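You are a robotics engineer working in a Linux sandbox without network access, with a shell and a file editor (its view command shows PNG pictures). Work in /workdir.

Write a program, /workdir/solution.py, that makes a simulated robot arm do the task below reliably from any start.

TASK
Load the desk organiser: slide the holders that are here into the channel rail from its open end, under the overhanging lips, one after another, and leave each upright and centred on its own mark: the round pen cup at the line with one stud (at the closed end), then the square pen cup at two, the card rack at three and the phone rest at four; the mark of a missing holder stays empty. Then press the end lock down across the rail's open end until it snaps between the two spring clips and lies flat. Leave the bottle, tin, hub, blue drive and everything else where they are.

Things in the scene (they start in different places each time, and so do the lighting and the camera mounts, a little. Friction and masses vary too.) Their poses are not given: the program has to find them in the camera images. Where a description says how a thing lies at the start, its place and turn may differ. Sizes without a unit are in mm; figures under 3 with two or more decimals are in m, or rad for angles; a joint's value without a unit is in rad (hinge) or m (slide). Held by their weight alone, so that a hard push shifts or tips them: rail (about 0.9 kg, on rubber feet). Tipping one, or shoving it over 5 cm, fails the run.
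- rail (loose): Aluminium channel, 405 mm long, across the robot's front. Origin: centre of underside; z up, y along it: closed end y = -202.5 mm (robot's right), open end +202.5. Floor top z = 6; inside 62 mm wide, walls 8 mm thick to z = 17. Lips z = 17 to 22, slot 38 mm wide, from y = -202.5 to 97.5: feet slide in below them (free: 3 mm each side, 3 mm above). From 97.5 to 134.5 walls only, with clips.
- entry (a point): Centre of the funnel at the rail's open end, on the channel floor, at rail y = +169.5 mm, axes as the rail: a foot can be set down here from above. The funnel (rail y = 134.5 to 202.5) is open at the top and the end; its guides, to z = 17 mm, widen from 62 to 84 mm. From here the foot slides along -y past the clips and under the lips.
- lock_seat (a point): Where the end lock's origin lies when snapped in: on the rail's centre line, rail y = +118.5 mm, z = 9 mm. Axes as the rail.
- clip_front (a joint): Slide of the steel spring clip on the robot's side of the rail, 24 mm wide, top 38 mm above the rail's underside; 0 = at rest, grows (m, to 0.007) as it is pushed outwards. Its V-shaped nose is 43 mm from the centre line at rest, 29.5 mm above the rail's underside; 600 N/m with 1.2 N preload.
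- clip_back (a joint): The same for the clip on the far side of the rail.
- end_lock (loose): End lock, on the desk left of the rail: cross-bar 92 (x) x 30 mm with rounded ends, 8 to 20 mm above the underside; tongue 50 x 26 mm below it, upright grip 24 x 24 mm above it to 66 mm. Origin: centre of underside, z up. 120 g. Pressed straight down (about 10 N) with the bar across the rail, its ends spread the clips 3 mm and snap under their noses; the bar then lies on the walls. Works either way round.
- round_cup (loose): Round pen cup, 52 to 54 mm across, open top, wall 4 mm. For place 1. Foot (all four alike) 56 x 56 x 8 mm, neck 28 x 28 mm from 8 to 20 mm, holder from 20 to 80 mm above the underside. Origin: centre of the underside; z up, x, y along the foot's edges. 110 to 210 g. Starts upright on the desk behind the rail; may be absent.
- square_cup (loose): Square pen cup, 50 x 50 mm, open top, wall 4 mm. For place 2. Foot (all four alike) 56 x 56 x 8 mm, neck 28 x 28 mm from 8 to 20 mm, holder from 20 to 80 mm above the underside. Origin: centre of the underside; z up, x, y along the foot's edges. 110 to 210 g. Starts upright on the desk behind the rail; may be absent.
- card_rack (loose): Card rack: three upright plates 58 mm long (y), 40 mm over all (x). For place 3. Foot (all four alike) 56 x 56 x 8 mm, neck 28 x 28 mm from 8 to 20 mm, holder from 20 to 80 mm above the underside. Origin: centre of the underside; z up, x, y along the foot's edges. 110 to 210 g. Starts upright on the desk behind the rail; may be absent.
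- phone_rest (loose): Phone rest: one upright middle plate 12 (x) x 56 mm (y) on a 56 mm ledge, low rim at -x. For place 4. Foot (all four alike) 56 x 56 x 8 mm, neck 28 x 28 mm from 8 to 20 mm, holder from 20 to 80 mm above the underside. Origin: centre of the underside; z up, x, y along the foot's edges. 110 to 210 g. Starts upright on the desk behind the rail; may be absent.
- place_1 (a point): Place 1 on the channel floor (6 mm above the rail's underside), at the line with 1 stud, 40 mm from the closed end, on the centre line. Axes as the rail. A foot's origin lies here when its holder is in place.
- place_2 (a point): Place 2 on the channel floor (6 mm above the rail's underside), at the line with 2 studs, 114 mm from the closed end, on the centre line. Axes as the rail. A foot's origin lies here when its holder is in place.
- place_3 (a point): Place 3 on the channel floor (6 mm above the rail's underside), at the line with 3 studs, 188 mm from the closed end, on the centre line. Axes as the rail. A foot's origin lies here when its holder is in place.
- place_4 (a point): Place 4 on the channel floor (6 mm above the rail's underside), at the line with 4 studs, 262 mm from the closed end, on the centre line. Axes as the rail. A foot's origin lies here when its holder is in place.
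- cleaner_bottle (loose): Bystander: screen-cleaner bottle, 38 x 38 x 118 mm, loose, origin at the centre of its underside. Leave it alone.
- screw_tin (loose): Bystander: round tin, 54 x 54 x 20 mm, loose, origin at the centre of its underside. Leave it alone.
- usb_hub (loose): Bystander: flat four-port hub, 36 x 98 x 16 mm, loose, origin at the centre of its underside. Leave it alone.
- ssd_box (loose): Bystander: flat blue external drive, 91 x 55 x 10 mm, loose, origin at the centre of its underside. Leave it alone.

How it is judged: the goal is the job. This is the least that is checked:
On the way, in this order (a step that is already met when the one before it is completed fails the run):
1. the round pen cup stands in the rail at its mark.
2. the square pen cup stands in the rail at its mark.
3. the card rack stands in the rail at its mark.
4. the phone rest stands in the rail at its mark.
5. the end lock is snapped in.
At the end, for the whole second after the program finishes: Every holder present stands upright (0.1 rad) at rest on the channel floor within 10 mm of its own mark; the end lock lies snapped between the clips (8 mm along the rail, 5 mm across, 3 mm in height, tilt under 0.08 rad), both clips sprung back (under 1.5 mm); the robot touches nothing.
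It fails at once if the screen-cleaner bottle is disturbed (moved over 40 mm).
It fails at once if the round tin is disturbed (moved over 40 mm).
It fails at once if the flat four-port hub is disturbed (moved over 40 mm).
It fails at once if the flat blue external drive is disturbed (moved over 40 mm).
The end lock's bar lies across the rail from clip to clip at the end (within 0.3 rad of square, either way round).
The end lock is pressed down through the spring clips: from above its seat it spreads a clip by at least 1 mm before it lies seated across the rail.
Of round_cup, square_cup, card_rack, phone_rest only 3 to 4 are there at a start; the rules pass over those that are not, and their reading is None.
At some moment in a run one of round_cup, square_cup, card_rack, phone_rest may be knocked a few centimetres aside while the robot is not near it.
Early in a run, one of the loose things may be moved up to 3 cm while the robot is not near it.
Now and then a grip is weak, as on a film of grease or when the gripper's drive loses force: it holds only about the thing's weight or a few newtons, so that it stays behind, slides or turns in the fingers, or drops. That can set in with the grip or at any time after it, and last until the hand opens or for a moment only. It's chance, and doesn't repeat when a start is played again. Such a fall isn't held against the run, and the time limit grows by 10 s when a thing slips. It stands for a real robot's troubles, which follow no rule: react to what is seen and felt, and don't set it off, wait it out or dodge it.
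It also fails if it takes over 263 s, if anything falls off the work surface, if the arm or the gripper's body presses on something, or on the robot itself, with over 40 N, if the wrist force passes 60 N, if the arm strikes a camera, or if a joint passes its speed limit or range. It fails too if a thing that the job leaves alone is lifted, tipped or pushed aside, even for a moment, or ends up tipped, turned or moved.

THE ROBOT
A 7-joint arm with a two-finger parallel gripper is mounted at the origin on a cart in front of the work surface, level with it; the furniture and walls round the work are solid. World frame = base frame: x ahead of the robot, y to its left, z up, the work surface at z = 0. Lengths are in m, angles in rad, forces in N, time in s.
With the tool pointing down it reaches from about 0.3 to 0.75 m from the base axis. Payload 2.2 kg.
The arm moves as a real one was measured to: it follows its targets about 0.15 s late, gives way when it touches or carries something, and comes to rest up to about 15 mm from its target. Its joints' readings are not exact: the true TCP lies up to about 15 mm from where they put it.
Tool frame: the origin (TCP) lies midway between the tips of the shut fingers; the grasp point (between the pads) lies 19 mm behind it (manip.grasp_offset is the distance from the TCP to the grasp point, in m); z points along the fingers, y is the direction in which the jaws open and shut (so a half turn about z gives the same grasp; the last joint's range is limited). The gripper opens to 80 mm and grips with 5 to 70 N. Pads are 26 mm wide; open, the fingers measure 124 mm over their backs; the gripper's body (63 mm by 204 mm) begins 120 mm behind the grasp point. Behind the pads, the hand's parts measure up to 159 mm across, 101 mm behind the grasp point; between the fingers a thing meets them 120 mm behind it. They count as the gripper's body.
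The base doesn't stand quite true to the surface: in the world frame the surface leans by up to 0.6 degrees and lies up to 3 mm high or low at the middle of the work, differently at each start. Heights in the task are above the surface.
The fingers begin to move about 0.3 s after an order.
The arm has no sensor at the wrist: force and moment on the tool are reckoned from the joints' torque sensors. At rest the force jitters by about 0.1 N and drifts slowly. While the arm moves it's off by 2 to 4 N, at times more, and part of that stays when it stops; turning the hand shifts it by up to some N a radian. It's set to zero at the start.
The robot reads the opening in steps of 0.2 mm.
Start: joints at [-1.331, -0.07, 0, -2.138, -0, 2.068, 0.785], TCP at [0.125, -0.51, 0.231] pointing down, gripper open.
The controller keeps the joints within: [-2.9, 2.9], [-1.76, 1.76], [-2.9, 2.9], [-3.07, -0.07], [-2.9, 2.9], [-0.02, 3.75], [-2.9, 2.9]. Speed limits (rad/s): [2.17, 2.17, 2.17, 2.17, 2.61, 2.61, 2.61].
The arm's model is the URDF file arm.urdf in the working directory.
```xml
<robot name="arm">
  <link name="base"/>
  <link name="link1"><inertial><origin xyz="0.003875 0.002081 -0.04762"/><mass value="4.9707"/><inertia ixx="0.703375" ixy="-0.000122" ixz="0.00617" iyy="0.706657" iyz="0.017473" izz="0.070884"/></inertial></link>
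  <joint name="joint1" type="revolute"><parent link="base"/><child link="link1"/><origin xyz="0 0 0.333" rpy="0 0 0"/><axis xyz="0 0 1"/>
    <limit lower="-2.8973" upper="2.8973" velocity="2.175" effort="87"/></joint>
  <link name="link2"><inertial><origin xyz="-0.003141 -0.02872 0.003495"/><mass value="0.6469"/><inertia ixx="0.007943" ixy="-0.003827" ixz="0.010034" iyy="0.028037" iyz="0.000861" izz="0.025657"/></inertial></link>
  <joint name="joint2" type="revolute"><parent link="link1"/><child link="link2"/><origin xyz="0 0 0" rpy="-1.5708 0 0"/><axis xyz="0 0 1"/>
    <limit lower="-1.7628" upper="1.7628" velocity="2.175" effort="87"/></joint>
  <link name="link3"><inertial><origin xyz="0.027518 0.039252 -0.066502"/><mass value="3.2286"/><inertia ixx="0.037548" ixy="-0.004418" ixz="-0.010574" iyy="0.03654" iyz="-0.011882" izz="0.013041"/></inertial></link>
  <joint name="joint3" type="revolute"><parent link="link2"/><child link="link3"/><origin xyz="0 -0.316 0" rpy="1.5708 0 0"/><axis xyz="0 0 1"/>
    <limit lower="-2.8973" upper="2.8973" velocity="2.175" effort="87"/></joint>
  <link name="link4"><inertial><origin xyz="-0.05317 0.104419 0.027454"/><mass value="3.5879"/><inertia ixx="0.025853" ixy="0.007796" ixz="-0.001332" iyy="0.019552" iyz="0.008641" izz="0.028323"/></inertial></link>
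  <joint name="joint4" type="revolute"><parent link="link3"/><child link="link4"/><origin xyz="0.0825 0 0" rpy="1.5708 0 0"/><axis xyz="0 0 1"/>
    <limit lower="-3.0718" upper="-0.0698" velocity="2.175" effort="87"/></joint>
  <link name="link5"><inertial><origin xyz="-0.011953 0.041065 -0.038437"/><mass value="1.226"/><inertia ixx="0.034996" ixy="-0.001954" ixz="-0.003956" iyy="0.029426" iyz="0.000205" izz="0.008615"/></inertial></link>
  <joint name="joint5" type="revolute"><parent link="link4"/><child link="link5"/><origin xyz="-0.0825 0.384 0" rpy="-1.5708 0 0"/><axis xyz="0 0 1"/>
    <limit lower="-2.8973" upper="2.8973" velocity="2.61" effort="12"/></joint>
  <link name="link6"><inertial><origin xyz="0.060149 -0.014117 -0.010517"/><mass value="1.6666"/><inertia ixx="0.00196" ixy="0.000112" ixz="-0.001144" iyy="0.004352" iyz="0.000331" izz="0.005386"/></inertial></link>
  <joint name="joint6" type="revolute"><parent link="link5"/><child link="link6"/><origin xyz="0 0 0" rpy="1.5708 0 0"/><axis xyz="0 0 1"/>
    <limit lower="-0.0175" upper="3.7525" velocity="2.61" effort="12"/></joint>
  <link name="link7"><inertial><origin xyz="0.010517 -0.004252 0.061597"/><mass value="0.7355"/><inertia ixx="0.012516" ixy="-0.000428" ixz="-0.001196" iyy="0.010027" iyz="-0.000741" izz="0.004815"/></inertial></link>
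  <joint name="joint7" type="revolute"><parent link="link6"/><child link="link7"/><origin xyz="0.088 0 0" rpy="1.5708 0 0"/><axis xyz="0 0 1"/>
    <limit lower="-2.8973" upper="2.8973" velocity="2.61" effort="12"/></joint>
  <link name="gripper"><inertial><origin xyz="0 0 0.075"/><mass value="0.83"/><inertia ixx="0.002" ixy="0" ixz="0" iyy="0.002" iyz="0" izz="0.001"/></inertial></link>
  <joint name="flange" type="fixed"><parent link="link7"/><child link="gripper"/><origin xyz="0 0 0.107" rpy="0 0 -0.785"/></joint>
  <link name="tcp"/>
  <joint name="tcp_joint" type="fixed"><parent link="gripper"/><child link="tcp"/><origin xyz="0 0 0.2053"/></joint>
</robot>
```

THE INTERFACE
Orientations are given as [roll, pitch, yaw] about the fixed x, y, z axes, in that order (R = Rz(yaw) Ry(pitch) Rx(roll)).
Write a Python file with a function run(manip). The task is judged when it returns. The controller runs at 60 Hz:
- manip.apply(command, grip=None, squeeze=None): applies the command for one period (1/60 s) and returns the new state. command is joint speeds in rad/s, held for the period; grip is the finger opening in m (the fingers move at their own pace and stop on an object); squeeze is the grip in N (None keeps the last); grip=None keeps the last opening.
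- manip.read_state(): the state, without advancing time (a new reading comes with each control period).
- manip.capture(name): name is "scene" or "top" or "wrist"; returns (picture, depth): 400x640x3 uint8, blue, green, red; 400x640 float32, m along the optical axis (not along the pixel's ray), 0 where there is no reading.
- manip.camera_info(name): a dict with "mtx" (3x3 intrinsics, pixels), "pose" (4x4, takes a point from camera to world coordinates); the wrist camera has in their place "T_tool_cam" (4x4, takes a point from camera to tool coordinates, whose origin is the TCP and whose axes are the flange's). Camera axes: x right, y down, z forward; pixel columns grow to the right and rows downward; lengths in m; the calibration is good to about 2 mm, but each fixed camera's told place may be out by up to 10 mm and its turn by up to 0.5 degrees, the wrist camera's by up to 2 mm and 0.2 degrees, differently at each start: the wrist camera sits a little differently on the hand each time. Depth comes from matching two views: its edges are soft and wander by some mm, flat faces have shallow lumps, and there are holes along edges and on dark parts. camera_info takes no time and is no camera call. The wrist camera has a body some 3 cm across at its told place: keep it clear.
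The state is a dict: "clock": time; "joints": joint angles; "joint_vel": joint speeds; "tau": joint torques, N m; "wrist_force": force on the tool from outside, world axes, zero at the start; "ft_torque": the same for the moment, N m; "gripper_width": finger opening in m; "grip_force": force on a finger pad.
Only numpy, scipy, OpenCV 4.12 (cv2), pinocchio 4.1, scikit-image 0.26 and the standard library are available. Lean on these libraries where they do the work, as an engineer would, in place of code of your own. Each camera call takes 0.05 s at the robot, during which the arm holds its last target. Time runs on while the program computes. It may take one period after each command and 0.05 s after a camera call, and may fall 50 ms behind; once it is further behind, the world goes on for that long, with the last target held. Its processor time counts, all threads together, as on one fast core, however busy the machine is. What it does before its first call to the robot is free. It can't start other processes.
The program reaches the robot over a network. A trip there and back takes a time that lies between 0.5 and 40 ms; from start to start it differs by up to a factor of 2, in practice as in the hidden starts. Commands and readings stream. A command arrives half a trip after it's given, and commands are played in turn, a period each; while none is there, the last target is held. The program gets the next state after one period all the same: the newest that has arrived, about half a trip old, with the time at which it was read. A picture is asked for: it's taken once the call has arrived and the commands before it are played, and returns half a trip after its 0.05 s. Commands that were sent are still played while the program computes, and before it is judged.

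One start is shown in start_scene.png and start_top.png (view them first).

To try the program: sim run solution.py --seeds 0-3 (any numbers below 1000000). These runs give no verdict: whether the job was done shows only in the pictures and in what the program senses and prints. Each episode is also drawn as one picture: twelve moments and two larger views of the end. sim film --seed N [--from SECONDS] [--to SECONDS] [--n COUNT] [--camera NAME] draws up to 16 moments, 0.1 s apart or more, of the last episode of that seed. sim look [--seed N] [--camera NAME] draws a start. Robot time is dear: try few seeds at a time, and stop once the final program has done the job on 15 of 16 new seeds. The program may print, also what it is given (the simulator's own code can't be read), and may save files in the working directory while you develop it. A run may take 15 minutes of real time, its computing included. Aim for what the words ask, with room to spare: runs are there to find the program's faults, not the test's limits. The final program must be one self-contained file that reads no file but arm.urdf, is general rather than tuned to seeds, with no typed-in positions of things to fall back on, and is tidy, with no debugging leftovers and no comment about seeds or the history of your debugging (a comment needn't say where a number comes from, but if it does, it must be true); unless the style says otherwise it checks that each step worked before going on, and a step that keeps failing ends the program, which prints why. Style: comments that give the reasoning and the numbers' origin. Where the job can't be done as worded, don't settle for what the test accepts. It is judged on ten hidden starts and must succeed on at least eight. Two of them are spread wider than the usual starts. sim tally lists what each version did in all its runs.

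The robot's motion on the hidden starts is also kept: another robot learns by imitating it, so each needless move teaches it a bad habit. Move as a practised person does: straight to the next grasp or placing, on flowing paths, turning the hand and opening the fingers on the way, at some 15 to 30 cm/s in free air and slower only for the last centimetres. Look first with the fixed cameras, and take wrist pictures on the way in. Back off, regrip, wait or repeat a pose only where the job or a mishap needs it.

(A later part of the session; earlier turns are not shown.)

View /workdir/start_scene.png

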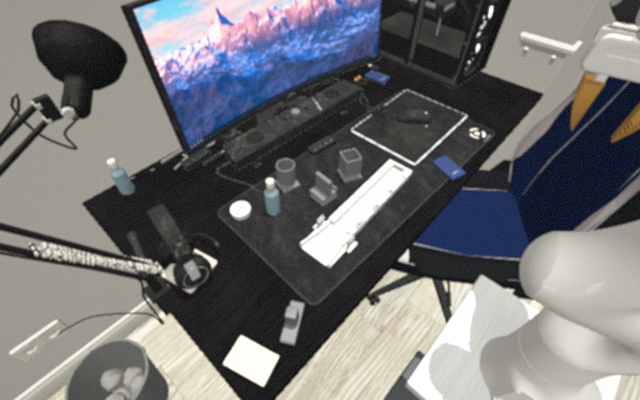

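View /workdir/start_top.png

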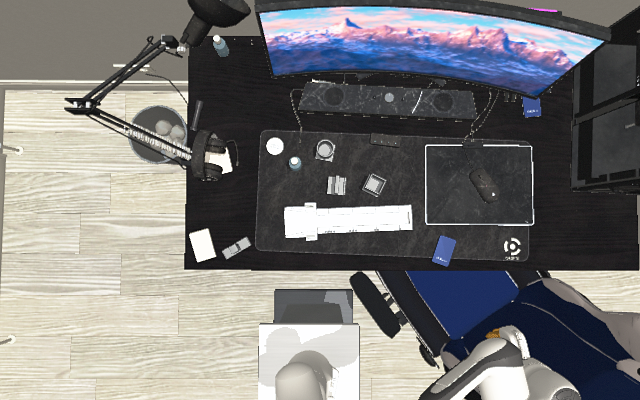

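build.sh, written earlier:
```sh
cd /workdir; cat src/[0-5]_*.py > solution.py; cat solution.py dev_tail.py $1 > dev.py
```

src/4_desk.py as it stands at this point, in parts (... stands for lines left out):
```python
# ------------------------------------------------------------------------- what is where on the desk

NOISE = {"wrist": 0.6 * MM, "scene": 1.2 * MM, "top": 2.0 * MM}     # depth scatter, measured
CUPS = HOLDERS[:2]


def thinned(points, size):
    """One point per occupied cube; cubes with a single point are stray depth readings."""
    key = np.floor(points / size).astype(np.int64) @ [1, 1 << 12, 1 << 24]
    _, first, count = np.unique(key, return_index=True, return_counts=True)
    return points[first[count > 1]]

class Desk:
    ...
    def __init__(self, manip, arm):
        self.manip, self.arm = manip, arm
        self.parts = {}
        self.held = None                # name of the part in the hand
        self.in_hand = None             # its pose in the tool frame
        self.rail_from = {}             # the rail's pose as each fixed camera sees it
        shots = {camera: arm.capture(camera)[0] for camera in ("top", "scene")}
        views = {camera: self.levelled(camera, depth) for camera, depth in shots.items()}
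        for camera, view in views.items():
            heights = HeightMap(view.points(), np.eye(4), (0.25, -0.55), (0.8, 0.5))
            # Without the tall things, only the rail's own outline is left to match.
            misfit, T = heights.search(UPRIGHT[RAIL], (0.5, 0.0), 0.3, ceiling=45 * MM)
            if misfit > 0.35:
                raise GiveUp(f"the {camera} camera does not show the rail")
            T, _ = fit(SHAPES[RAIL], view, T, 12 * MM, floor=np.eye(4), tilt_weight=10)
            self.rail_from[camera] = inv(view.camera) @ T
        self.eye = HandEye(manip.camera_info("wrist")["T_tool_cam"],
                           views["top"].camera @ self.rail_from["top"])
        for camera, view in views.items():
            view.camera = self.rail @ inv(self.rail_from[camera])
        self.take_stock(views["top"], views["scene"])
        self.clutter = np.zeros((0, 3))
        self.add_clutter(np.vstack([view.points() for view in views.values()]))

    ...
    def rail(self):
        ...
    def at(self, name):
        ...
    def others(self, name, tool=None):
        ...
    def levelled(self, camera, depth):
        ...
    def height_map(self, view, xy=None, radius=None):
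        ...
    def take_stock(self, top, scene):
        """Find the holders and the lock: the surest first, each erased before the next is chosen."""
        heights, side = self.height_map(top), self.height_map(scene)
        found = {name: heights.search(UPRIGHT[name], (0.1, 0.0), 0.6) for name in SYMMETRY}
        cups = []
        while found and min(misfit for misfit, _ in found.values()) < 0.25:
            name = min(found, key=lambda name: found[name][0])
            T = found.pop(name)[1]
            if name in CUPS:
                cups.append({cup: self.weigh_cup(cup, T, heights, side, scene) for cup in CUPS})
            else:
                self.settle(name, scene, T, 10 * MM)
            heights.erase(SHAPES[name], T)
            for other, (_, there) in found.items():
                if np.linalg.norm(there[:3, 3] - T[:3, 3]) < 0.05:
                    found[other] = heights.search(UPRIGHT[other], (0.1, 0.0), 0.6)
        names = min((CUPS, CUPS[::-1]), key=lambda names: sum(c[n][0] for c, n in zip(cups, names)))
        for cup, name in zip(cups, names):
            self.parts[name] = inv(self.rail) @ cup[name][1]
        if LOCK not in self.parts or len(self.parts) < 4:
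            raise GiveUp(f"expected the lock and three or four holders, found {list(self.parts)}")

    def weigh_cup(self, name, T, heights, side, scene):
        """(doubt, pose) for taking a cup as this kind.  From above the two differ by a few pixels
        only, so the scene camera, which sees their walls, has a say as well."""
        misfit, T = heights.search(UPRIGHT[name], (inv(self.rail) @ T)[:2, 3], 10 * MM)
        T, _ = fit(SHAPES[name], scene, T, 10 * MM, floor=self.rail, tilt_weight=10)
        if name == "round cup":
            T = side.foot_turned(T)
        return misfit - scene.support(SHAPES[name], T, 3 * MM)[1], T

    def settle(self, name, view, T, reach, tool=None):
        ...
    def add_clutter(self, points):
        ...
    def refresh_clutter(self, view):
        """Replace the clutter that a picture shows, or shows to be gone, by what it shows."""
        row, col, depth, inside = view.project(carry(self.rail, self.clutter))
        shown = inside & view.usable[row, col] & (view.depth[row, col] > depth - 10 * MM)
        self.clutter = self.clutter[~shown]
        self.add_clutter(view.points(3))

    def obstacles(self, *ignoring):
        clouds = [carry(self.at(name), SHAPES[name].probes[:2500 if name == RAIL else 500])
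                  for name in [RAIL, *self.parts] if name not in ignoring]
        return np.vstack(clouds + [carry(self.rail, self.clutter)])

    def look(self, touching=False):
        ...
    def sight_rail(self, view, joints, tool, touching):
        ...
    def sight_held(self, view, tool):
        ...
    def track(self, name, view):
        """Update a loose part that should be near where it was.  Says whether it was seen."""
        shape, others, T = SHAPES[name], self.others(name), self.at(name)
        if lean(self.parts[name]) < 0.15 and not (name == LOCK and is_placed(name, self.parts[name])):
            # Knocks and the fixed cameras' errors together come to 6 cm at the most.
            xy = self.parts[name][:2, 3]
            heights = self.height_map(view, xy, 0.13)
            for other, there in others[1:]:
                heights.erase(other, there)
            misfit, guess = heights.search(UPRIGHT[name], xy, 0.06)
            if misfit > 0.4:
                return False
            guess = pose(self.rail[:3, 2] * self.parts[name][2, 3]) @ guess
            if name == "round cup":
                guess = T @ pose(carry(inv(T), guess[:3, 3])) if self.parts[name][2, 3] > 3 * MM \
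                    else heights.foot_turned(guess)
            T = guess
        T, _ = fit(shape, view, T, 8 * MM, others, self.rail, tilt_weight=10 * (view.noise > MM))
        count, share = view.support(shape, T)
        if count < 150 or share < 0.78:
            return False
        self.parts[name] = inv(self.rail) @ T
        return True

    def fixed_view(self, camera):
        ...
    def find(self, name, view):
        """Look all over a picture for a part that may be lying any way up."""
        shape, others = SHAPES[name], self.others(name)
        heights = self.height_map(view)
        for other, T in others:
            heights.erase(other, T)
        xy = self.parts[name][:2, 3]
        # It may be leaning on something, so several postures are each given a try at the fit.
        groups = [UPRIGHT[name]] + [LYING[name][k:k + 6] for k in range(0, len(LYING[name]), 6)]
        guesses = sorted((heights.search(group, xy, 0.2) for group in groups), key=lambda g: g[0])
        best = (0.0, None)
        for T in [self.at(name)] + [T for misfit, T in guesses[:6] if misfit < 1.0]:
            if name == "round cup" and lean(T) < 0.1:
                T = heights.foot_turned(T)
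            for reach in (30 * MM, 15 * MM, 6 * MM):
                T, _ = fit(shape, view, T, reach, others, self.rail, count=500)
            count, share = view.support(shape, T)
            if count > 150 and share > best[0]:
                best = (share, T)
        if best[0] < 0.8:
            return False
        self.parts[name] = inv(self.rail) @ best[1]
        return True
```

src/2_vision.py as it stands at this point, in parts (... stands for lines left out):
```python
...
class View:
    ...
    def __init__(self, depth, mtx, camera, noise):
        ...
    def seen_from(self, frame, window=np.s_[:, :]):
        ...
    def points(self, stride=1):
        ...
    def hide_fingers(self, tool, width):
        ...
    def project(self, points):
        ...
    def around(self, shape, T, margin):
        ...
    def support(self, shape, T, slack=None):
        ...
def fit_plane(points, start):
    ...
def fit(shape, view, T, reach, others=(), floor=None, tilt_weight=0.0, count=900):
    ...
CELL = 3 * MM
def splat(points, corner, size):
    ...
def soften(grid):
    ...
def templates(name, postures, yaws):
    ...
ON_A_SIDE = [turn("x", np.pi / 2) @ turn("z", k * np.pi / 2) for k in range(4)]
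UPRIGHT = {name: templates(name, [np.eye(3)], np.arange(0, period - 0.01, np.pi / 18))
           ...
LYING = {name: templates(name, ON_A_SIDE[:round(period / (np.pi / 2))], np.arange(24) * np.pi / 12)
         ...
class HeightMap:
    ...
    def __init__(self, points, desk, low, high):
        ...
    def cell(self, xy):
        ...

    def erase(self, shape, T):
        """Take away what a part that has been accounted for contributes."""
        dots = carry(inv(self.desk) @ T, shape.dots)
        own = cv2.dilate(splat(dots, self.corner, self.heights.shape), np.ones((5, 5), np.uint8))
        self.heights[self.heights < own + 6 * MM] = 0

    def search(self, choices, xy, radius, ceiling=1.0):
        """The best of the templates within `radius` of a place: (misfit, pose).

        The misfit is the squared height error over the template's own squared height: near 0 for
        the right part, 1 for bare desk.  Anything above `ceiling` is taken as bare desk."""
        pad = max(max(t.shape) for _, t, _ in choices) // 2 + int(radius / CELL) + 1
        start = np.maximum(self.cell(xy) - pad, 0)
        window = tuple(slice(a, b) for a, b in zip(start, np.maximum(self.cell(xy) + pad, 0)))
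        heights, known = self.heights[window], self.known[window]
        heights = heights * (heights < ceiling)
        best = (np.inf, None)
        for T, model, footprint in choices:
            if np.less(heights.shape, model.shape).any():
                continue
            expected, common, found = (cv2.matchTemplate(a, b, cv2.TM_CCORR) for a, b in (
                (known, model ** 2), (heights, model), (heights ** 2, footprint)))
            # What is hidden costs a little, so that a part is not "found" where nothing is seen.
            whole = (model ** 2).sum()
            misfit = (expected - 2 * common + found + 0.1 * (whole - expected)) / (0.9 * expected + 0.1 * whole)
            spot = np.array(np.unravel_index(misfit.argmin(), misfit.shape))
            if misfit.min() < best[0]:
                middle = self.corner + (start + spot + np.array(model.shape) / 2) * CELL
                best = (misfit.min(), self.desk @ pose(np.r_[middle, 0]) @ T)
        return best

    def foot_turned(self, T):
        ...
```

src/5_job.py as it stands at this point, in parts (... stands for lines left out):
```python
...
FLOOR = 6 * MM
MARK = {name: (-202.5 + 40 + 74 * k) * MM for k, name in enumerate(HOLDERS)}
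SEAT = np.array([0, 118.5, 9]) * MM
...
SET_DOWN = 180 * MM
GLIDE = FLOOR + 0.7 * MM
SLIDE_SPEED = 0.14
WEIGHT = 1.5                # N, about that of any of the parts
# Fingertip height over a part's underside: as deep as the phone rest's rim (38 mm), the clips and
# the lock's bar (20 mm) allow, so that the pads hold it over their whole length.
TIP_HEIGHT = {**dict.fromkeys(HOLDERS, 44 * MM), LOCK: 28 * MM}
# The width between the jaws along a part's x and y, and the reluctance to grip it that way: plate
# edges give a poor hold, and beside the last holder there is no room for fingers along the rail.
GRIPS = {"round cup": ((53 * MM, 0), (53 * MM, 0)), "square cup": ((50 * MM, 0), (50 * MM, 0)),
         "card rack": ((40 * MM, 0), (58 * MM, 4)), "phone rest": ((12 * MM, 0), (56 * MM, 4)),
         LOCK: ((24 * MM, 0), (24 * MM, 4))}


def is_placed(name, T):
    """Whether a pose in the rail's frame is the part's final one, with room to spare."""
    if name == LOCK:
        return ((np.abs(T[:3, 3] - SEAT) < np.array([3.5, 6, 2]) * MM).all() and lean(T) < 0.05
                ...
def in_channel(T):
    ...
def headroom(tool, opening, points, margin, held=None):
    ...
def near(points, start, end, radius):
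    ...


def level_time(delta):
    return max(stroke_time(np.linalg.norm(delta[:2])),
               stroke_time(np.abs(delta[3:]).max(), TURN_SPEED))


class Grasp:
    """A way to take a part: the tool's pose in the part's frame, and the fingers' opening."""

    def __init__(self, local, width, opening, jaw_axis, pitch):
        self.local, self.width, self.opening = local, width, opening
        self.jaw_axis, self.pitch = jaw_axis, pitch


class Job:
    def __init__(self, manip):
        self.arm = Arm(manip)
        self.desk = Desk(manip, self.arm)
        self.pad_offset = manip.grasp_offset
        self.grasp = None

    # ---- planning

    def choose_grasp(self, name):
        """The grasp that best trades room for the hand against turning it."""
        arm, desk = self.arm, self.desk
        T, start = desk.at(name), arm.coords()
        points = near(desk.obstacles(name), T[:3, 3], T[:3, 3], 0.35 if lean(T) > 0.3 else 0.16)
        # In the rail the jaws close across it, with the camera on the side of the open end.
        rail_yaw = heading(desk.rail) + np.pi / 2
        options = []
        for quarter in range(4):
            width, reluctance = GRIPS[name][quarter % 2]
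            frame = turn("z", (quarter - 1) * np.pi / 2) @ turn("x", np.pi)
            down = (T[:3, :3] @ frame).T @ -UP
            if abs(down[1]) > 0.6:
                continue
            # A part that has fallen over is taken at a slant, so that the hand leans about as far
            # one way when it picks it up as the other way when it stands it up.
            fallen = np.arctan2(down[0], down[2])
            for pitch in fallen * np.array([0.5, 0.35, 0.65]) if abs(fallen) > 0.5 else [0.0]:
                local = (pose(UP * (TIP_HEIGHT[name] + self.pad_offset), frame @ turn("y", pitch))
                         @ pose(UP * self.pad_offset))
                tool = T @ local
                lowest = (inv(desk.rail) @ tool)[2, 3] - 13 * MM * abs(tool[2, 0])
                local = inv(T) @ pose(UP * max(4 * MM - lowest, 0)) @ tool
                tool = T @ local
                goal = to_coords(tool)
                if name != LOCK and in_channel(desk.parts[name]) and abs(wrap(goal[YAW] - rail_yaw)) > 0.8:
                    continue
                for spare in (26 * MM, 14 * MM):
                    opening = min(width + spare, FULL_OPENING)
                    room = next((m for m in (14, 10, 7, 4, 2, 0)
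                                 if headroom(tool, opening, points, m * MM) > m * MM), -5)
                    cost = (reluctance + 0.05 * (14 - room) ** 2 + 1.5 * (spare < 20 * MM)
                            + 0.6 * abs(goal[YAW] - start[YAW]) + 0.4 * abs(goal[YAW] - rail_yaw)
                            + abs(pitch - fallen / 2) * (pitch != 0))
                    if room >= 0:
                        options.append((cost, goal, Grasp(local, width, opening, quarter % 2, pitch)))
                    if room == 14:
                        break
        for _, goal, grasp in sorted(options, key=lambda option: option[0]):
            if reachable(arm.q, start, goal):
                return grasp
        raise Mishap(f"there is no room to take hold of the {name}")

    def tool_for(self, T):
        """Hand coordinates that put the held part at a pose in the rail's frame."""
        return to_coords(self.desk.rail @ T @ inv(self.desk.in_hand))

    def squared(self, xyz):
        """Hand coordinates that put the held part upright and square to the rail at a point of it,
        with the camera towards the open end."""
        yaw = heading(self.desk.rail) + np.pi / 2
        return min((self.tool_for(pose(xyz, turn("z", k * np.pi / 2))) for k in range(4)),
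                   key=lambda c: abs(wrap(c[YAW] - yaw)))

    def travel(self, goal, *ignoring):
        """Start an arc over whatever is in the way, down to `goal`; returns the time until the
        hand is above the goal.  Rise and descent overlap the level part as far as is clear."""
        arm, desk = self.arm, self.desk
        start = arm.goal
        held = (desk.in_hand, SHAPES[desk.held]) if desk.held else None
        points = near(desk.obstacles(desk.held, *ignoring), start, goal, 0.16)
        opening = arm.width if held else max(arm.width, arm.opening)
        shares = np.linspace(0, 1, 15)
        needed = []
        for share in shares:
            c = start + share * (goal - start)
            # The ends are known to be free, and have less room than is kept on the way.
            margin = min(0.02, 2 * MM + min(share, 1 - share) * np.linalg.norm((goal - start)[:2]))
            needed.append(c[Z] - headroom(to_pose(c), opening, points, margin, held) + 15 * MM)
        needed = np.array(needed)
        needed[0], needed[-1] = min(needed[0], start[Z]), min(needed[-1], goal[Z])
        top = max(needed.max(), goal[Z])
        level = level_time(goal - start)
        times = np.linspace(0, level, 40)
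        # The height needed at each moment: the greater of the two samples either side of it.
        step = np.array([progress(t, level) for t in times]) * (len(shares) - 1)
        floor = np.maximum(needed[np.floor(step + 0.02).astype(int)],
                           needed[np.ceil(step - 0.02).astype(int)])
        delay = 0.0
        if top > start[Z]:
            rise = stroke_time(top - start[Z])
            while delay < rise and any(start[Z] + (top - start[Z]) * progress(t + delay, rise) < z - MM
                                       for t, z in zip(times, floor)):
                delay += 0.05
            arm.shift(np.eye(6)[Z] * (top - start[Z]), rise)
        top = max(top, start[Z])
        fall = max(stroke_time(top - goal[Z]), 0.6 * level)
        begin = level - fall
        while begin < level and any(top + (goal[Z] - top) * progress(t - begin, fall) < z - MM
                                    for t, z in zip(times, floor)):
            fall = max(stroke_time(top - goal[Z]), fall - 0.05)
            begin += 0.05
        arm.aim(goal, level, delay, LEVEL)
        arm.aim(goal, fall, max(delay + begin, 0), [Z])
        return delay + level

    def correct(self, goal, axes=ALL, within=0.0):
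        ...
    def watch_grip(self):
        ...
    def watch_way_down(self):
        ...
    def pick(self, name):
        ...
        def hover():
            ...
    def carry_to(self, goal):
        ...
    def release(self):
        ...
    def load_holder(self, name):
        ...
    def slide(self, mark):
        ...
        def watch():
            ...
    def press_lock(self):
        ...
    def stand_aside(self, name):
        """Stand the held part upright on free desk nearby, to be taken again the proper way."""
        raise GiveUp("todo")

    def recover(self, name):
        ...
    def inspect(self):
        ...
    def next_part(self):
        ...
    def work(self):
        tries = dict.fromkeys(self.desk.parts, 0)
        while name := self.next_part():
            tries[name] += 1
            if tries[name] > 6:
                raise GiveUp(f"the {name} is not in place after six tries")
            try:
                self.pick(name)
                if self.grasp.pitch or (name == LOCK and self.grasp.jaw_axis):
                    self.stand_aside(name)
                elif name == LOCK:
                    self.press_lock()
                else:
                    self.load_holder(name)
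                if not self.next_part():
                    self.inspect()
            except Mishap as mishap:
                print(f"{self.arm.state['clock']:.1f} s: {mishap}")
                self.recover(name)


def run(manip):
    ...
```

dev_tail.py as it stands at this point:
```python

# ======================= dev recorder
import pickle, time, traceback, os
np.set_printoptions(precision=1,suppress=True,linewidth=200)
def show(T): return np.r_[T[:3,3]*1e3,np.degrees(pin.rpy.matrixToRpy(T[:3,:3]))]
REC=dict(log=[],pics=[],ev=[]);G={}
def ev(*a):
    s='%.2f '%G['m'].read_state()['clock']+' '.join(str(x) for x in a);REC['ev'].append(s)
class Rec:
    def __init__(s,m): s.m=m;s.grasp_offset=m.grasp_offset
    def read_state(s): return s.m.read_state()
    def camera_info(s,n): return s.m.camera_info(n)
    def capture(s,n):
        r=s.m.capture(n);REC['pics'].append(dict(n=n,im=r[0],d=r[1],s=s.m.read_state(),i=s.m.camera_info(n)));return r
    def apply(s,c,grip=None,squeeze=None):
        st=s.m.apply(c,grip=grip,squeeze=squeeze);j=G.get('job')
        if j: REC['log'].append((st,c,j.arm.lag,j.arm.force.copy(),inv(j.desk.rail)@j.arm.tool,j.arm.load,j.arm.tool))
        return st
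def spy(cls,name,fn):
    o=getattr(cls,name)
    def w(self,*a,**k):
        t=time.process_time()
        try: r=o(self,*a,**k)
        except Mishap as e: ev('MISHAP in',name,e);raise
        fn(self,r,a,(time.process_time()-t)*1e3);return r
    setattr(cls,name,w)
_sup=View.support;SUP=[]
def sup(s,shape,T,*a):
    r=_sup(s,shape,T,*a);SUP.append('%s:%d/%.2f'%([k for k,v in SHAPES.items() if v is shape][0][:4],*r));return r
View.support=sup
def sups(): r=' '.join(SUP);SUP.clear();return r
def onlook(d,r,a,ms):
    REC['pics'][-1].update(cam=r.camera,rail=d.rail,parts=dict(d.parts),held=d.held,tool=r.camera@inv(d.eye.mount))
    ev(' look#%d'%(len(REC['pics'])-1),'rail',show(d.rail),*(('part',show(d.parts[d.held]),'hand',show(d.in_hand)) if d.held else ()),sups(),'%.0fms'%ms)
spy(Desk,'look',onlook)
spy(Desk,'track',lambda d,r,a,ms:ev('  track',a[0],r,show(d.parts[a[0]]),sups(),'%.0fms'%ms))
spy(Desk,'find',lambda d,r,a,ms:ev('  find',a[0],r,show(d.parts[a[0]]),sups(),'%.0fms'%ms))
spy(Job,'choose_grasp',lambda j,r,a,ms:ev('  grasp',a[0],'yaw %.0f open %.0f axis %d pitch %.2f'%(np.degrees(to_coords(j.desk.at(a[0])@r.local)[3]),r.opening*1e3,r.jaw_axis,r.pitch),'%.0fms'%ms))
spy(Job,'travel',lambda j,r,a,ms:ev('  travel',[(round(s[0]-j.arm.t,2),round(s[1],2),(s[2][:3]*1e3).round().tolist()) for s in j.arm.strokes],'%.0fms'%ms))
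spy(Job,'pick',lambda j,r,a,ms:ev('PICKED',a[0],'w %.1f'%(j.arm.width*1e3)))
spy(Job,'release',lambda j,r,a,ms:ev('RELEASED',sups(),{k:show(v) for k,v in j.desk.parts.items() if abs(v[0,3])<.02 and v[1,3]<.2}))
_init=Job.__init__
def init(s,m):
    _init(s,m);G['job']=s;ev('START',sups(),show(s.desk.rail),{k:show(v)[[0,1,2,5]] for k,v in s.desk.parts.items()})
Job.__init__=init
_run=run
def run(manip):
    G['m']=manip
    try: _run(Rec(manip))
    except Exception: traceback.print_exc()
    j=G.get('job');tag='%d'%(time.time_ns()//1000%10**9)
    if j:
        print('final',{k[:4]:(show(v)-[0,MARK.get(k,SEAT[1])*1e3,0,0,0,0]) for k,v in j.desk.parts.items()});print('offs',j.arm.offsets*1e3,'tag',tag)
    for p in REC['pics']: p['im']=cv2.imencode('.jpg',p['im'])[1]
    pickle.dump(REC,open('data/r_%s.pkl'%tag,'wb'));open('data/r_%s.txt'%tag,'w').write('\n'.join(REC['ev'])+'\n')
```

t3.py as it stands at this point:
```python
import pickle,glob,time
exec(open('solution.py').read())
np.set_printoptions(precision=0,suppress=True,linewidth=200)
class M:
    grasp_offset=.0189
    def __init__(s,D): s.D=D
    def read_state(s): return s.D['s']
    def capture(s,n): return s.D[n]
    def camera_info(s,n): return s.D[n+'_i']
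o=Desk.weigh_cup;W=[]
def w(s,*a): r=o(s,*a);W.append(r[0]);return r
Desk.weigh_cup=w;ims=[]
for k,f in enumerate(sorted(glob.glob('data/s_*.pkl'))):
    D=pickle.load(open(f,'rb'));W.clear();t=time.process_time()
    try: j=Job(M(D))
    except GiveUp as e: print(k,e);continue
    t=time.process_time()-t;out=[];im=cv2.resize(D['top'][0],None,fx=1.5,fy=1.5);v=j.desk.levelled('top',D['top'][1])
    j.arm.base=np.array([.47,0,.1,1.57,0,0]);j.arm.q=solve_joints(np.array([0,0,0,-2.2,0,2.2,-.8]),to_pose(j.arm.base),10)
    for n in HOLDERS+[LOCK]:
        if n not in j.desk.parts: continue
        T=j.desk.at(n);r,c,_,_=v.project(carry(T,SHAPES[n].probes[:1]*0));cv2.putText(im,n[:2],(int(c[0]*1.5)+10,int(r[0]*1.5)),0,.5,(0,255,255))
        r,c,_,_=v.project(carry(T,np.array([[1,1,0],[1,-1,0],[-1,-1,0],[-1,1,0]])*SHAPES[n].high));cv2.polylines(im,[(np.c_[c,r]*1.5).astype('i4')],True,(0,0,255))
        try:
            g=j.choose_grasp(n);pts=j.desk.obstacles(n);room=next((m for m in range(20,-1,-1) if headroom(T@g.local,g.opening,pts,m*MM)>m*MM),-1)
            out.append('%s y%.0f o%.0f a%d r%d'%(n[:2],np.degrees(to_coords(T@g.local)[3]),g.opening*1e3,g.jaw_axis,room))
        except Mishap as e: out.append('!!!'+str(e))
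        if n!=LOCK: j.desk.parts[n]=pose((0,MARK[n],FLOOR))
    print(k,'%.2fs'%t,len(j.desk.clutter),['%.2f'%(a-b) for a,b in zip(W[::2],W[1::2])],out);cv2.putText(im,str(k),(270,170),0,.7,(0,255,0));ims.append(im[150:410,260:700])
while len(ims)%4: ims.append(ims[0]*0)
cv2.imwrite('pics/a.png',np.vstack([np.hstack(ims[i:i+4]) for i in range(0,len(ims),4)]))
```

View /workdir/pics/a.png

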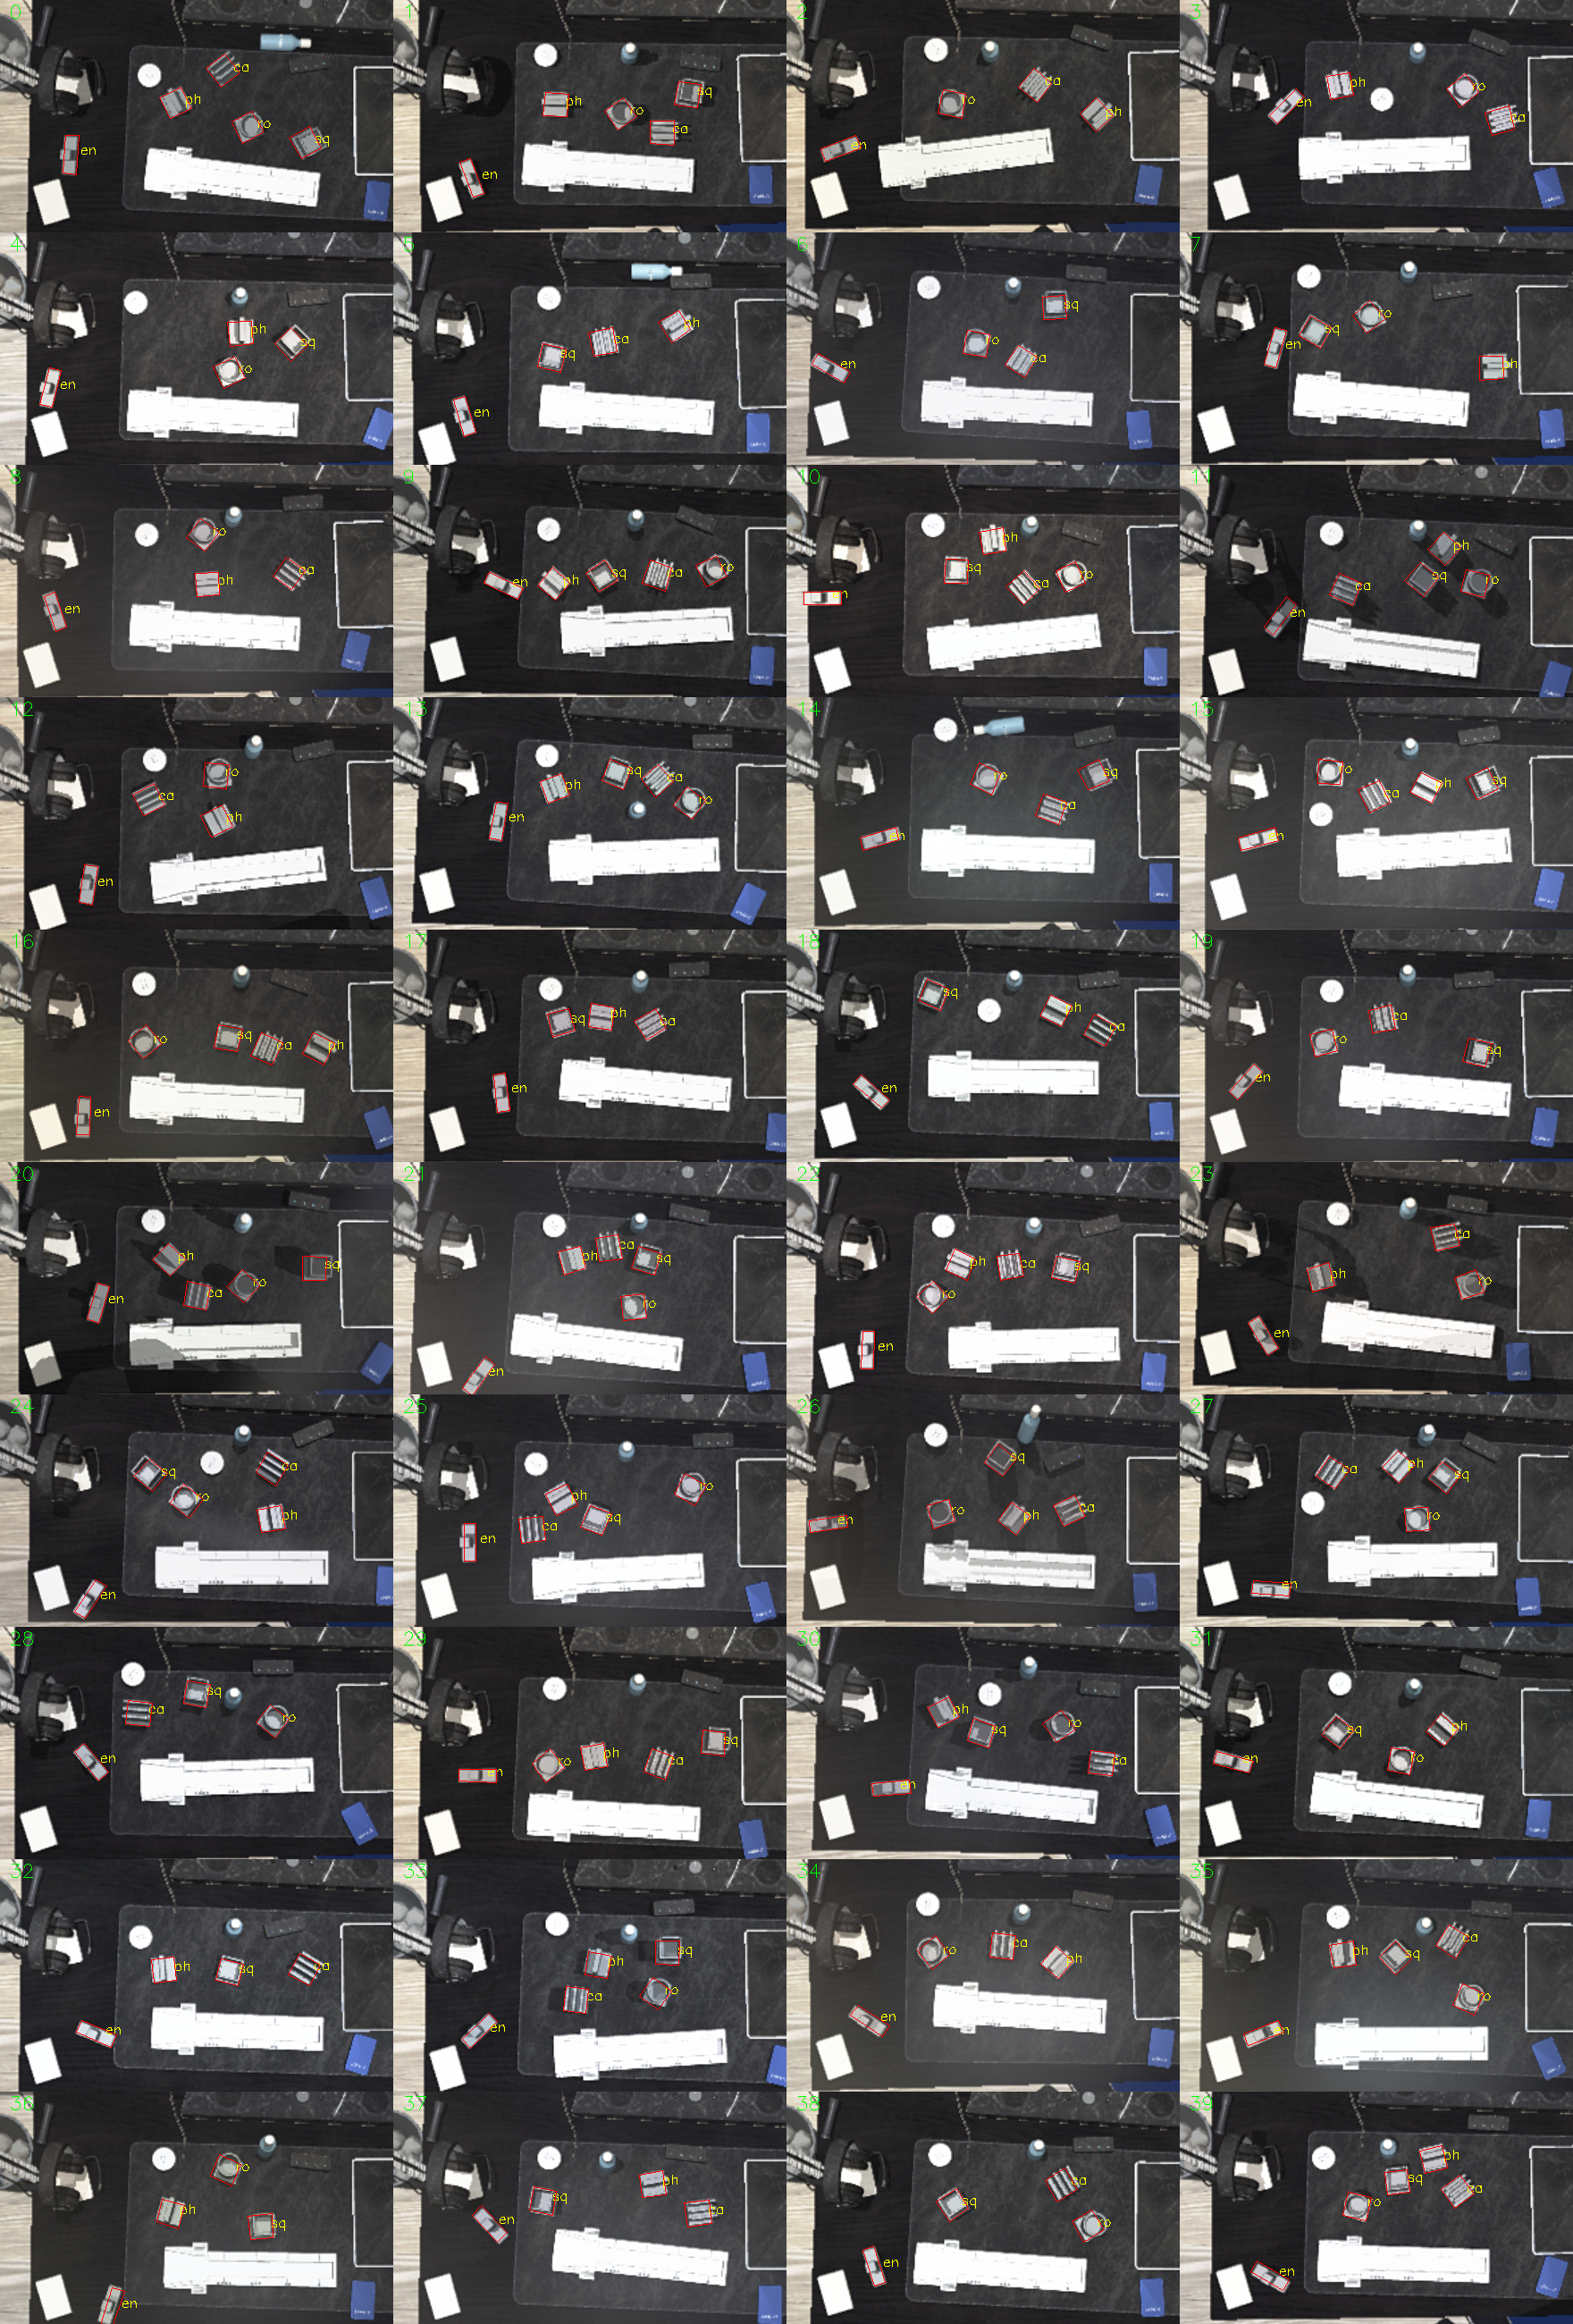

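```bash
cd /workdir; cat > ed.py <<'E'
def sub(f,*pairs):
    f='/workdir/src/'+f;s=open(f).read()
    for o,n in pairs:
        assert s.count(o)==1,(f,o,s.count(o));s=s.replace(o,n)
    open(f,'w').write(s)
def block(f,a,b,new):
    f='/workdir/src/'+f;s=open(f).read();i=s.index(a);j=s.index(b,i);open(f,'w').write(s[:i]+new+s[j:])
E
python3 - <<'E'
from ed import *
sub('4_desk.py',('''            else:
                self.settle(name, scene, T, 10 * MM)
''','''            else:
                self.settle(name, scene, T, 10 * MM)
                # From above, a corner of the furniture can pass for a holder; not from two sides.
                if misfit > 0.14 and scene.support(SHAPES[name], self.at(name))[1] < 0.75:
                    del self.parts[name]
'''),("T = found.pop(name)[1]","misfit, T = found.pop(name)"),
("        heights, side = self.height_map(top), self.height_map(scene)\n","        heights, side = self.height_map(top), self.height_map(scene)\n        heights.erase_beyond(REACH)\n"),
("        xy = self.parts[name][:2, 3]\n        # It may","        heights.erase_beyond(REACH)\n        xy = self.parts[name][:2, 3]\n        # It may"),
("CUPS = HOLDERS[:2]\n","CUPS = HOLDERS[:2]\nREACH = 0.8                 # no part lies further than this from the base axis\n"),
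('''            T = side.foot_turned(T)
''','''            # The blur rounds a square cup's corners, which makes "round" too easy by this much.
            T, misfit = side.foot_turned(T), misfit + 0.09
'''))
sub('2_vision.py',('''    def search(self''','''    def erase_beyond(self, radius):
        base = carry(inv(self.desk), np.zeros(3))[:2]
        cells = np.moveaxis(np.indices(self.heights.shape), 0, -1)
        self.heights[np.linalg.norm(self.corner + cells * CELL - base, axis=-1) > radius] = 0

    def search(self'''))
block('5_job.py','class Grasp:','class Job','''class Grasp:
    """A way to take a part: the tool's pose in the part's frame, and the fingers' opening."""

    def __init__(self, local, width, opening, interim):
        self.local, self.width, self.opening = local, width, opening
        self.interim = interim          # good only for standing the part somewhere better


''')
block('5_job.py','    def choose_grasp','    def tool_for','''    def grasps(self, name):
        """Every way to take a part as it lies, each with a measure of how awkward it is."""
        T, rail = self.desk.at(name), self.desk.rail
        for quarter in range(4):
            width, reluctance = GRIPS[name][quarter % 2]
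            frame = turn("z", (quarter - 1) * np.pi / 2) @ turn("x", np.pi)
            down = (T[:3, :3] @ frame).T @ -UP
            if abs(down[1]) > 0.6:
                continue
            fallen = np.arctan2(down[0], down[2])
            if abs(fallen) > 0.5:
                # A part that has fallen over is taken at a slant, so that the hand leans about as
                # far one way when it picks it up as the other way when it stands it up.
                pitches = [(fallen * share, abs(share - 0.5)) for share in (0.5, 0.35, 0.65)]
            elif name == LOCK:
                # The lock may lie under tall things; leaning swings the hand's body clear of them.
                pitches = [(pitch, 4 * abs(pitch)) for pitch in (0, 0.25, -0.25, 0.45, -0.45)]
            else:
                pitches = [(0, 0)]
            for pitch, cost in pitches:
                tool = (T @ pose(UP * (TIP_HEIGHT[name] + self.pad_offset), frame @ turn("y", pitch))
                        @ pose(UP * self.pad_offset))
                lowest = (inv(rail) @ tool)[2, 3] - 13 * MM * abs(tool[2, 0])
                tool = pose(UP * max(4 * MM - lowest, 0)) @ tool    # fingertips off the desk
                interim = abs(fallen) > 0.5 or (name == LOCK and quarter % 2 == 1)
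                for spare, tight in ((26 * MM, 0), (14 * MM, 1.5)):
                    yield (reluctance + cost + tight,
                           Grasp(inv(T) @ tool, width, min(width + spare, FULL_OPENING), interim))

    def room(self, tool, opening, points):
        """The clearance in mm that the hand keeps on its way down to a pose; -1 if it has none."""
        way = [tool] + [pose(UP * up) @ tool for up in (0.03, 0.06) if tool[2, 2] > -0.99]
        return next((m for m in (20, 14, 10, 7, 4, 2, 0)
                     if all(headroom(T, opening, points, m * MM) > min(m, 10) * MM for T in way)), -1)

    def choose_grasp(self, name):
        """The grasp that best trades room for the hand against turning it."""
        arm, desk = self.arm, self.desk
        T = desk.at(name)
        points = near(desk.obstacles(name), T[:3, 3], T[:3, 3], 0.35 if lean(T) > 0.3 else 0.2)
        options = []
        for cost, grasp in self.grasps(name):
            goal = to_coords(T @ grasp.local)
            onward = abs(goal[YAW] - self.rail_yaw)
            if name == LOCK or not in_channel(desk.parts[name]) or onward < 0.8:
                options.append((cost + 0.6 * abs(goal[YAW] - arm.goal[YAW]) + 0.4 * onward, goal, grasp))
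        least, best = np.inf, None
        for cost, goal, grasp in sorted(options, key=lambda option: option[0]):
            if cost >= least:
                break
            room = self.room(T @ grasp.local, grasp.opening, points)
            cost += 0.02 * (20 - room) ** 2
            if room >= 0 and cost < least and reachable(arm.q, arm.coords(), goal):
                least, best = cost, grasp
        if best is None:
            raise Mishap(f"there is no room to take hold of the {name}")
        return best

    @property
    def rail_yaw(self):
        """The hand's yaw in the rail: jaws across it, camera on the side of the open end."""
        return heading(self.desk.rail) + np.pi / 2

''')
block('5_job.py','    def squared','    def travel','''    def squared(self, xyz):
        """Hand coordinates that put the held part upright and square to the rail at a point of it."""
        return min((self.tool_for(pose(xyz, turn("z", k * np.pi / 2))) for k in range(4)),
                   key=lambda c: abs(wrap(c[YAW] - self.rail_yaw)))

''')
sub('5_job.py',("LOCK: ((24 * MM, 0), (24 * MM, 4))","LOCK: ((24 * MM, 0), (24 * MM, 6))"),
("self.grasp.pitch or (name == LOCK and self.grasp.jaw_axis)","self.grasp.interim"),
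('''        raise GiveUp("todo")
''','''        arm, desk = self.arm, self.desk
        here, start = desk.parts[name][:3, 3] * (1, 1, 0), arm.goal
        points = desk.obstacles(name)
        spots = [here + (x, y, 0) for x in np.arange(-0.2, 0.21, 0.025) for y in np.arange(-0.3, 0.31, 0.025)]
        for spot in sorted(spots, key=lambda spot: np.linalg.norm(spot - here)):
            world = carry(desk.rail, spot)
            around = near(points, world, world, 0.35)
            if not desk.is_bare(spot) or len(near(around[around[:, 2] > 0.1], world, world, 0.14)):
                continue
            for T in sorted((pose(spot, turn("z", k * np.pi / 6)) for k in range(12)),
                            key=lambda T: np.abs(self.tool_for(T) - start)[3:].sum()):
                goal = self.tool_for(T)
                if (self.room(to_pose(goal), arm.width + 20 * MM, around) >= 14
                        and reachable(arm.q, start, goal)):
                    self.carry_to(lambda: self.tool_for(pose(20 * MM * UP) @ T))
                    arm.aim(self.tool_for(pose(-MM * UP) @ T), 0.7, max(arm.time_left - 0.35, 0))
                    return self.release()
        raise GiveUp(f"there is no free place to stand the {name}")
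'''))
sub('4_desk.py',('''    def obstacles(self''','''    def is_bare(self, spot):
        """Whether there is nothing but desk within 7 cm of a place in the rail's frame."""
        cells = self.ground.cell(spot[:2]) + BARE_DISC
        if not ((cells >= 0) & (cells < self.ground.heights.shape)).all():
            return False
        cells = tuple(cells.T)
        points = carry(inv(self.rail), self.obstacles(self.held))
        return (np.mean((np.abs(self.ground.heights[cells] + MM) > 3.9 * MM + 3 * MM * (self.ground.heights[cells] > 0))) < 0.03
                and np.linalg.norm(points[:, :2] - spot[:2], axis=1).min() > 0.07)

    def obstacles(self'''))
block('4_desk.py','    def is_bare','    def obstacles','''    def is_bare(self, spot):
        """Whether there is desk, and nothing else, within 7 cm of a place in the rail's frame."""
        def close(points):
            return np.linalg.norm(points[:, :2] - spot[:2], axis=1) < 0.07

        heights = self.ground[close(self.ground), 2]
        # The top camera has some 1500 pixels on such a patch; a few of them are always strays.
        return (len(heights) > 1000 and np.mean(np.abs(heights) > 8 * MM) < 0.02
                and not close(carry(inv(self.rail), self.obstacles(self.held))).any())

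''')
sub('4_desk.py',('''        self.clutter = np.zeros((0, 3))
''','''        # Flat things and the desk's edges matter only when a part has to be stood somewhere.
        ground = views["top"].points()
        ground = ground[(np.abs(ground[:, 2]) < 0.1) & (ground[:, 0] > 0.3)
                        & (np.hypot(ground[:, 0], ground[:, 1]) < REACH)]
        for shape, T in self.others(RAIL):
            ground[shape.contains(T, ground, 8 * MM), 2] = 0
        self.ground = carry(inv(self.rail), ground)
        self.clutter = np.zeros((0, 3))
'''))
E
sed -i "s/axis %d pitch %.2f'/interim %d lean %.2f'/; s/r.jaw_axis,r.pitch/r.interim,np.pi-lean(j.desk.at(a[0])@r.local)/" dev_tail.py
sed -i "s/a%d r%d'/%s p%.2f r%d'/; s/g.jaw_axis,room/'INTERIM'*int(g.interim),np.pi-lean(T@g.local),room/" t3.py
sh build.sh; OMP_NUM_THREADS=1 python3 t3.py | sed 's/ p0.00//g; s/  r20//g'; sim run dev.py --seeds 0-1
```

```text
0 0.52s 2156 ['0.34', '-0.33'] ['ro y119 o79', 'sq y119 o76', 'ca y128 o66', 'ph y26 o38', 'en y87 o50  p0.45 r18']
1 0.50s 2038 ['0.26', '-0.21'] ['ro y34 o79', 'sq y80 o76  r14', 'ca y87 o66  r11', 'ph y84 o38', 'en y110 o50']
2 0.50s 2331 ['-0.46'] ['ro y78 o79', 'ca y139 o66', 'ph y133 o38', 'en y199 o50']
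3 0.49s 2189 ['-0.41'] ['ro y125 o79  r18', 'ca y104 o66', 'ph y10 o38', 'en y45 o50  p0.25 r12']
4 0.52s 2247 ['-0.31', '0.31'] ['ro y25 o79', 'sq y133 o76', 'ph y3 o38', 'en y74 o50  p0.45 r8']
5 0.50s 2437 ['0.24'] ['sq y75 o76', 'ca y8 o66', 'ph y121 o38', 'en y107 o50']
6 0.54s 2178 ['0.17', '-0.35'] ['ro y82 o79', 'sq y95 o76', 'ca y149 o66', 'en y153 o50']
7 0.51s 2221 ['-0.31', '0.51'] ['ro y130 o79', 'sq y59 o76', 'ph y90 o38', 'en y74 o50  p0.25 r20']
8 0.48s 2263 ['-0.31'] ['ro y142 o79', 'ca y52 o66', 'ph y91 o38', 'en y108 o50  p0.45 r11']
9 0.48s 2099 ['-0.15', '0.29'] ['ro y116 o79', 'sq y124 o76', 'ca y162 o66', 'ph y50 o38', 'en y65 o50 INTERIM p0.25 r20']
10 0.50s 2198 ['0.24', '-0.19'] ['ro y111 o79', 'sq y86 o76', 'ca y41 o66', 'ph y6 o38  r18', 'en y180 o50  p0.25 r17']
11 0.51s 2335 ['-0.13', '0.29'] ['ro y75 o79', 'sq y140 o76', 'ca y67 o66', 'ph y137 o38  r11', 'en y54 o50  p0.25 r20']
12 0.49s 2323 ['-0.23'] ['ro y84 o79  r15', 'ca y117 o66', 'ph y27 o38', 'en y81 o50']
13 0.49s 2210 ['-0.28', '0.26'] ['ro y55 o79', 'sq y69 o76', 'ca y131 o66', 'ph y22 o38', 'en y81 o50  r17']
14 0.61s 2185 ['0.20', '-0.38'] ['ro y64 o79', 'sq y114 o76', 'ca y69 o66  r15', 'en y195 o50']
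15 0.49s 2294 ['-0.37', '0.26'] ['ro y85 o79', 'sq y116 o76', 'ca y26 o66', 'ph y62 o38', 'en y195 o50']
16 0.54s 2420 ['-0.24', '0.21'] ['ro y129 o79', 'sq y78 o76', 'ca y154 o66', 'ph y62 o38', 'en y86 o50']
17 0.48s 2132 ['0.28'] ['sq y105 o76', 'ca y120 o66  r18', 'ph y81 o38', 'en y97 o50']
18 0.50s 2169 ['0.30'] ['sq y68 o76', 'ca y61 o66', 'ph y63 o38', 'en y138 o50']
19 0.55s 2231 ['-0.45', '0.29'] ['ro y103 o79', 'sq y74 o76  r19', 'ca y10 o66', 'en y47 o50']
20 0.50s 2296 ['0.32', '-0.39'] ['ro y48 o79', 'sq y88 o76', 'ca y167 o66', 'ph y45 o38', 'en y73 o50']
21 0.50s 2127 ['0.29', '-0.38'] ['ro y98 o79', 'sq y75 o76  r14', 'ca y10 o66  r14', 'ph y16 o38', 'en y55 o50']
22 0.51s 2302 ['0.28', '-0.40'] ['ro y133 o79', 'sq y77 o76', 'ca y9 o66', 'ph y67 o38', 'en y89 o50']
23 0.48s 2271 ['-0.37'] ['ro y111 o79', 'ca y103 o66', 'ph y17 o38', 'en y124 o50']
24 0.50s 2375 ['-0.26', '0.32'] ['ro y54 o79', 'sq y51 o76', 'ca y57 o66', 'ph y9 o38', 'en y57 o50']
25 0.48s 2385 ['-0.20', '0.27'] ['ro y60 o79', 'sq y68 o76', 'ca y6 o66', 'ph y116 o38', 'en y90 o50  p0.25 r20']
26 0.48s 2310 ['-0.47', '0.27'] ['ro y110 o79', 'sq y54 o76', 'ca y118 o66', 'ph y144 o38', 'en y9 o50  p0.25 r18']
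27 0.47s 2069 ['-0.38', '0.14'] ['ro y95 o79', 'sq y53 o76', 'ca y147 o66', 'ph y139 o38', 'en y176 o50']
28 0.54s 2214 ['-0.32', '0.21'] ['ro y49 o79', 'sq y78 o76', 'ca y84 o66', 'en y130 o50  p0.45 r20']
29 0.46s 2261 ['0.27', '-0.32'] ['ro y128 o79', 'sq y85 o76', 'ca y160 o66', 'ph y11 o38', 'en y180 o50']
30 0.46s 2206 ['0.26', '-0.24'] ['ro y127 o79', 'sq y73 o76', 'ca y84 o66', 'ph y28 o38', 'en y6 o50']
31 0.48s 2047 ['-0.36', '0.43'] ['ro y80 o79  r19', 'sq y52 o76', 'ph y49 o38', 'en y165 o50  r16']
32 0.45s 2266 ['0.17'] ['sq y166 o76', 'ca y61 o66', 'ph y7 o38', 'en y157 o50']
33 0.47s 2235 ['0.20', '-0.25'] ['ro y144 o79', 'sq y87 o76', 'ca y172 o66', 'ph y169 o38', 'en y44 o50']
34 0.45s 2265 ['-0.32'] ['ro y127 o79', 'ca y173 o66', 'ph y137 o38', 'en y145 o50']
35 0.47s 2267 ['0.31', '-0.29'] ['ro y66 o79', 'sq y134 o76', 'ca y58 o80', 'ph y8 o38', 'en y22 o50']
36 0.48s 2451 ['0.27', '-0.31'] ['ro y65 o79', 'sq y95 o76', 'ph y164 o38', 'en y73 o50']
37 0.45s 2089 ['0.28'] ['sq y79 o76', 'ca y97 o66', 'ph y98 o38', 'en y134 o50  p0.45 r10']
38 0.54s 2118 ['-0.24', '0.21'] ['ro y121 o79', 'sq y125 o76', 'ca y31 o66', 'en y110 o50']
39 0.45s 2165 ['-0.33', '0.27'] ['ro y76 o79', 'sq y6 o76', 'ca y126 o66  r18', 'ph y100 o38', 'en y149 o50']
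seed 0: ran (42.47 s, 0.83 s of it while the program computed)
  peaks (forces smoothed over 0.04 s; joint_speed as a share of its limit): {'wrist_N': 11.59, 'joint_speed': 0.68}
  printed:
    39.1 s: the end lock did not snap in
    done: the holders stand on their marks and the end lock is in
    final {'end ': array([-0.5, -1.7,  9.3,  0.4,  0.1, -1.6]), 'phon': array([ 0.4, -0.7,  5.8,  0.2, -0.2,  0.4]), 'card': array([-1.1,  0.1,  6.2, -0.1,  1.4,  0.1]), 'squa': array([ 0.3,  0.3,  5.7,  0.1, -0. ,  0. ]), 'roun': array([   0.5,    0.2,    5.8,   -0.1,   -0. , -179.3])}
    offs [-0.5 17.   2.6 -4.  13.9  9.9 13.1] tag 673465800
seed 1: ran (1.89 s, 0.47 s of it while the program computed)
  peaks (forces smoothed over 0.04 s; joint_speed as a share of its limit): {'wrist_N': 0.06, 'joint_speed': 0.0}
  printed:
    stopped: expected the lock and three or four holders, found ['phone rest', 'end lock', 'round cup']
seed 0 drawn, picture: /workdir/pics/film_46_0.png
2 run
```

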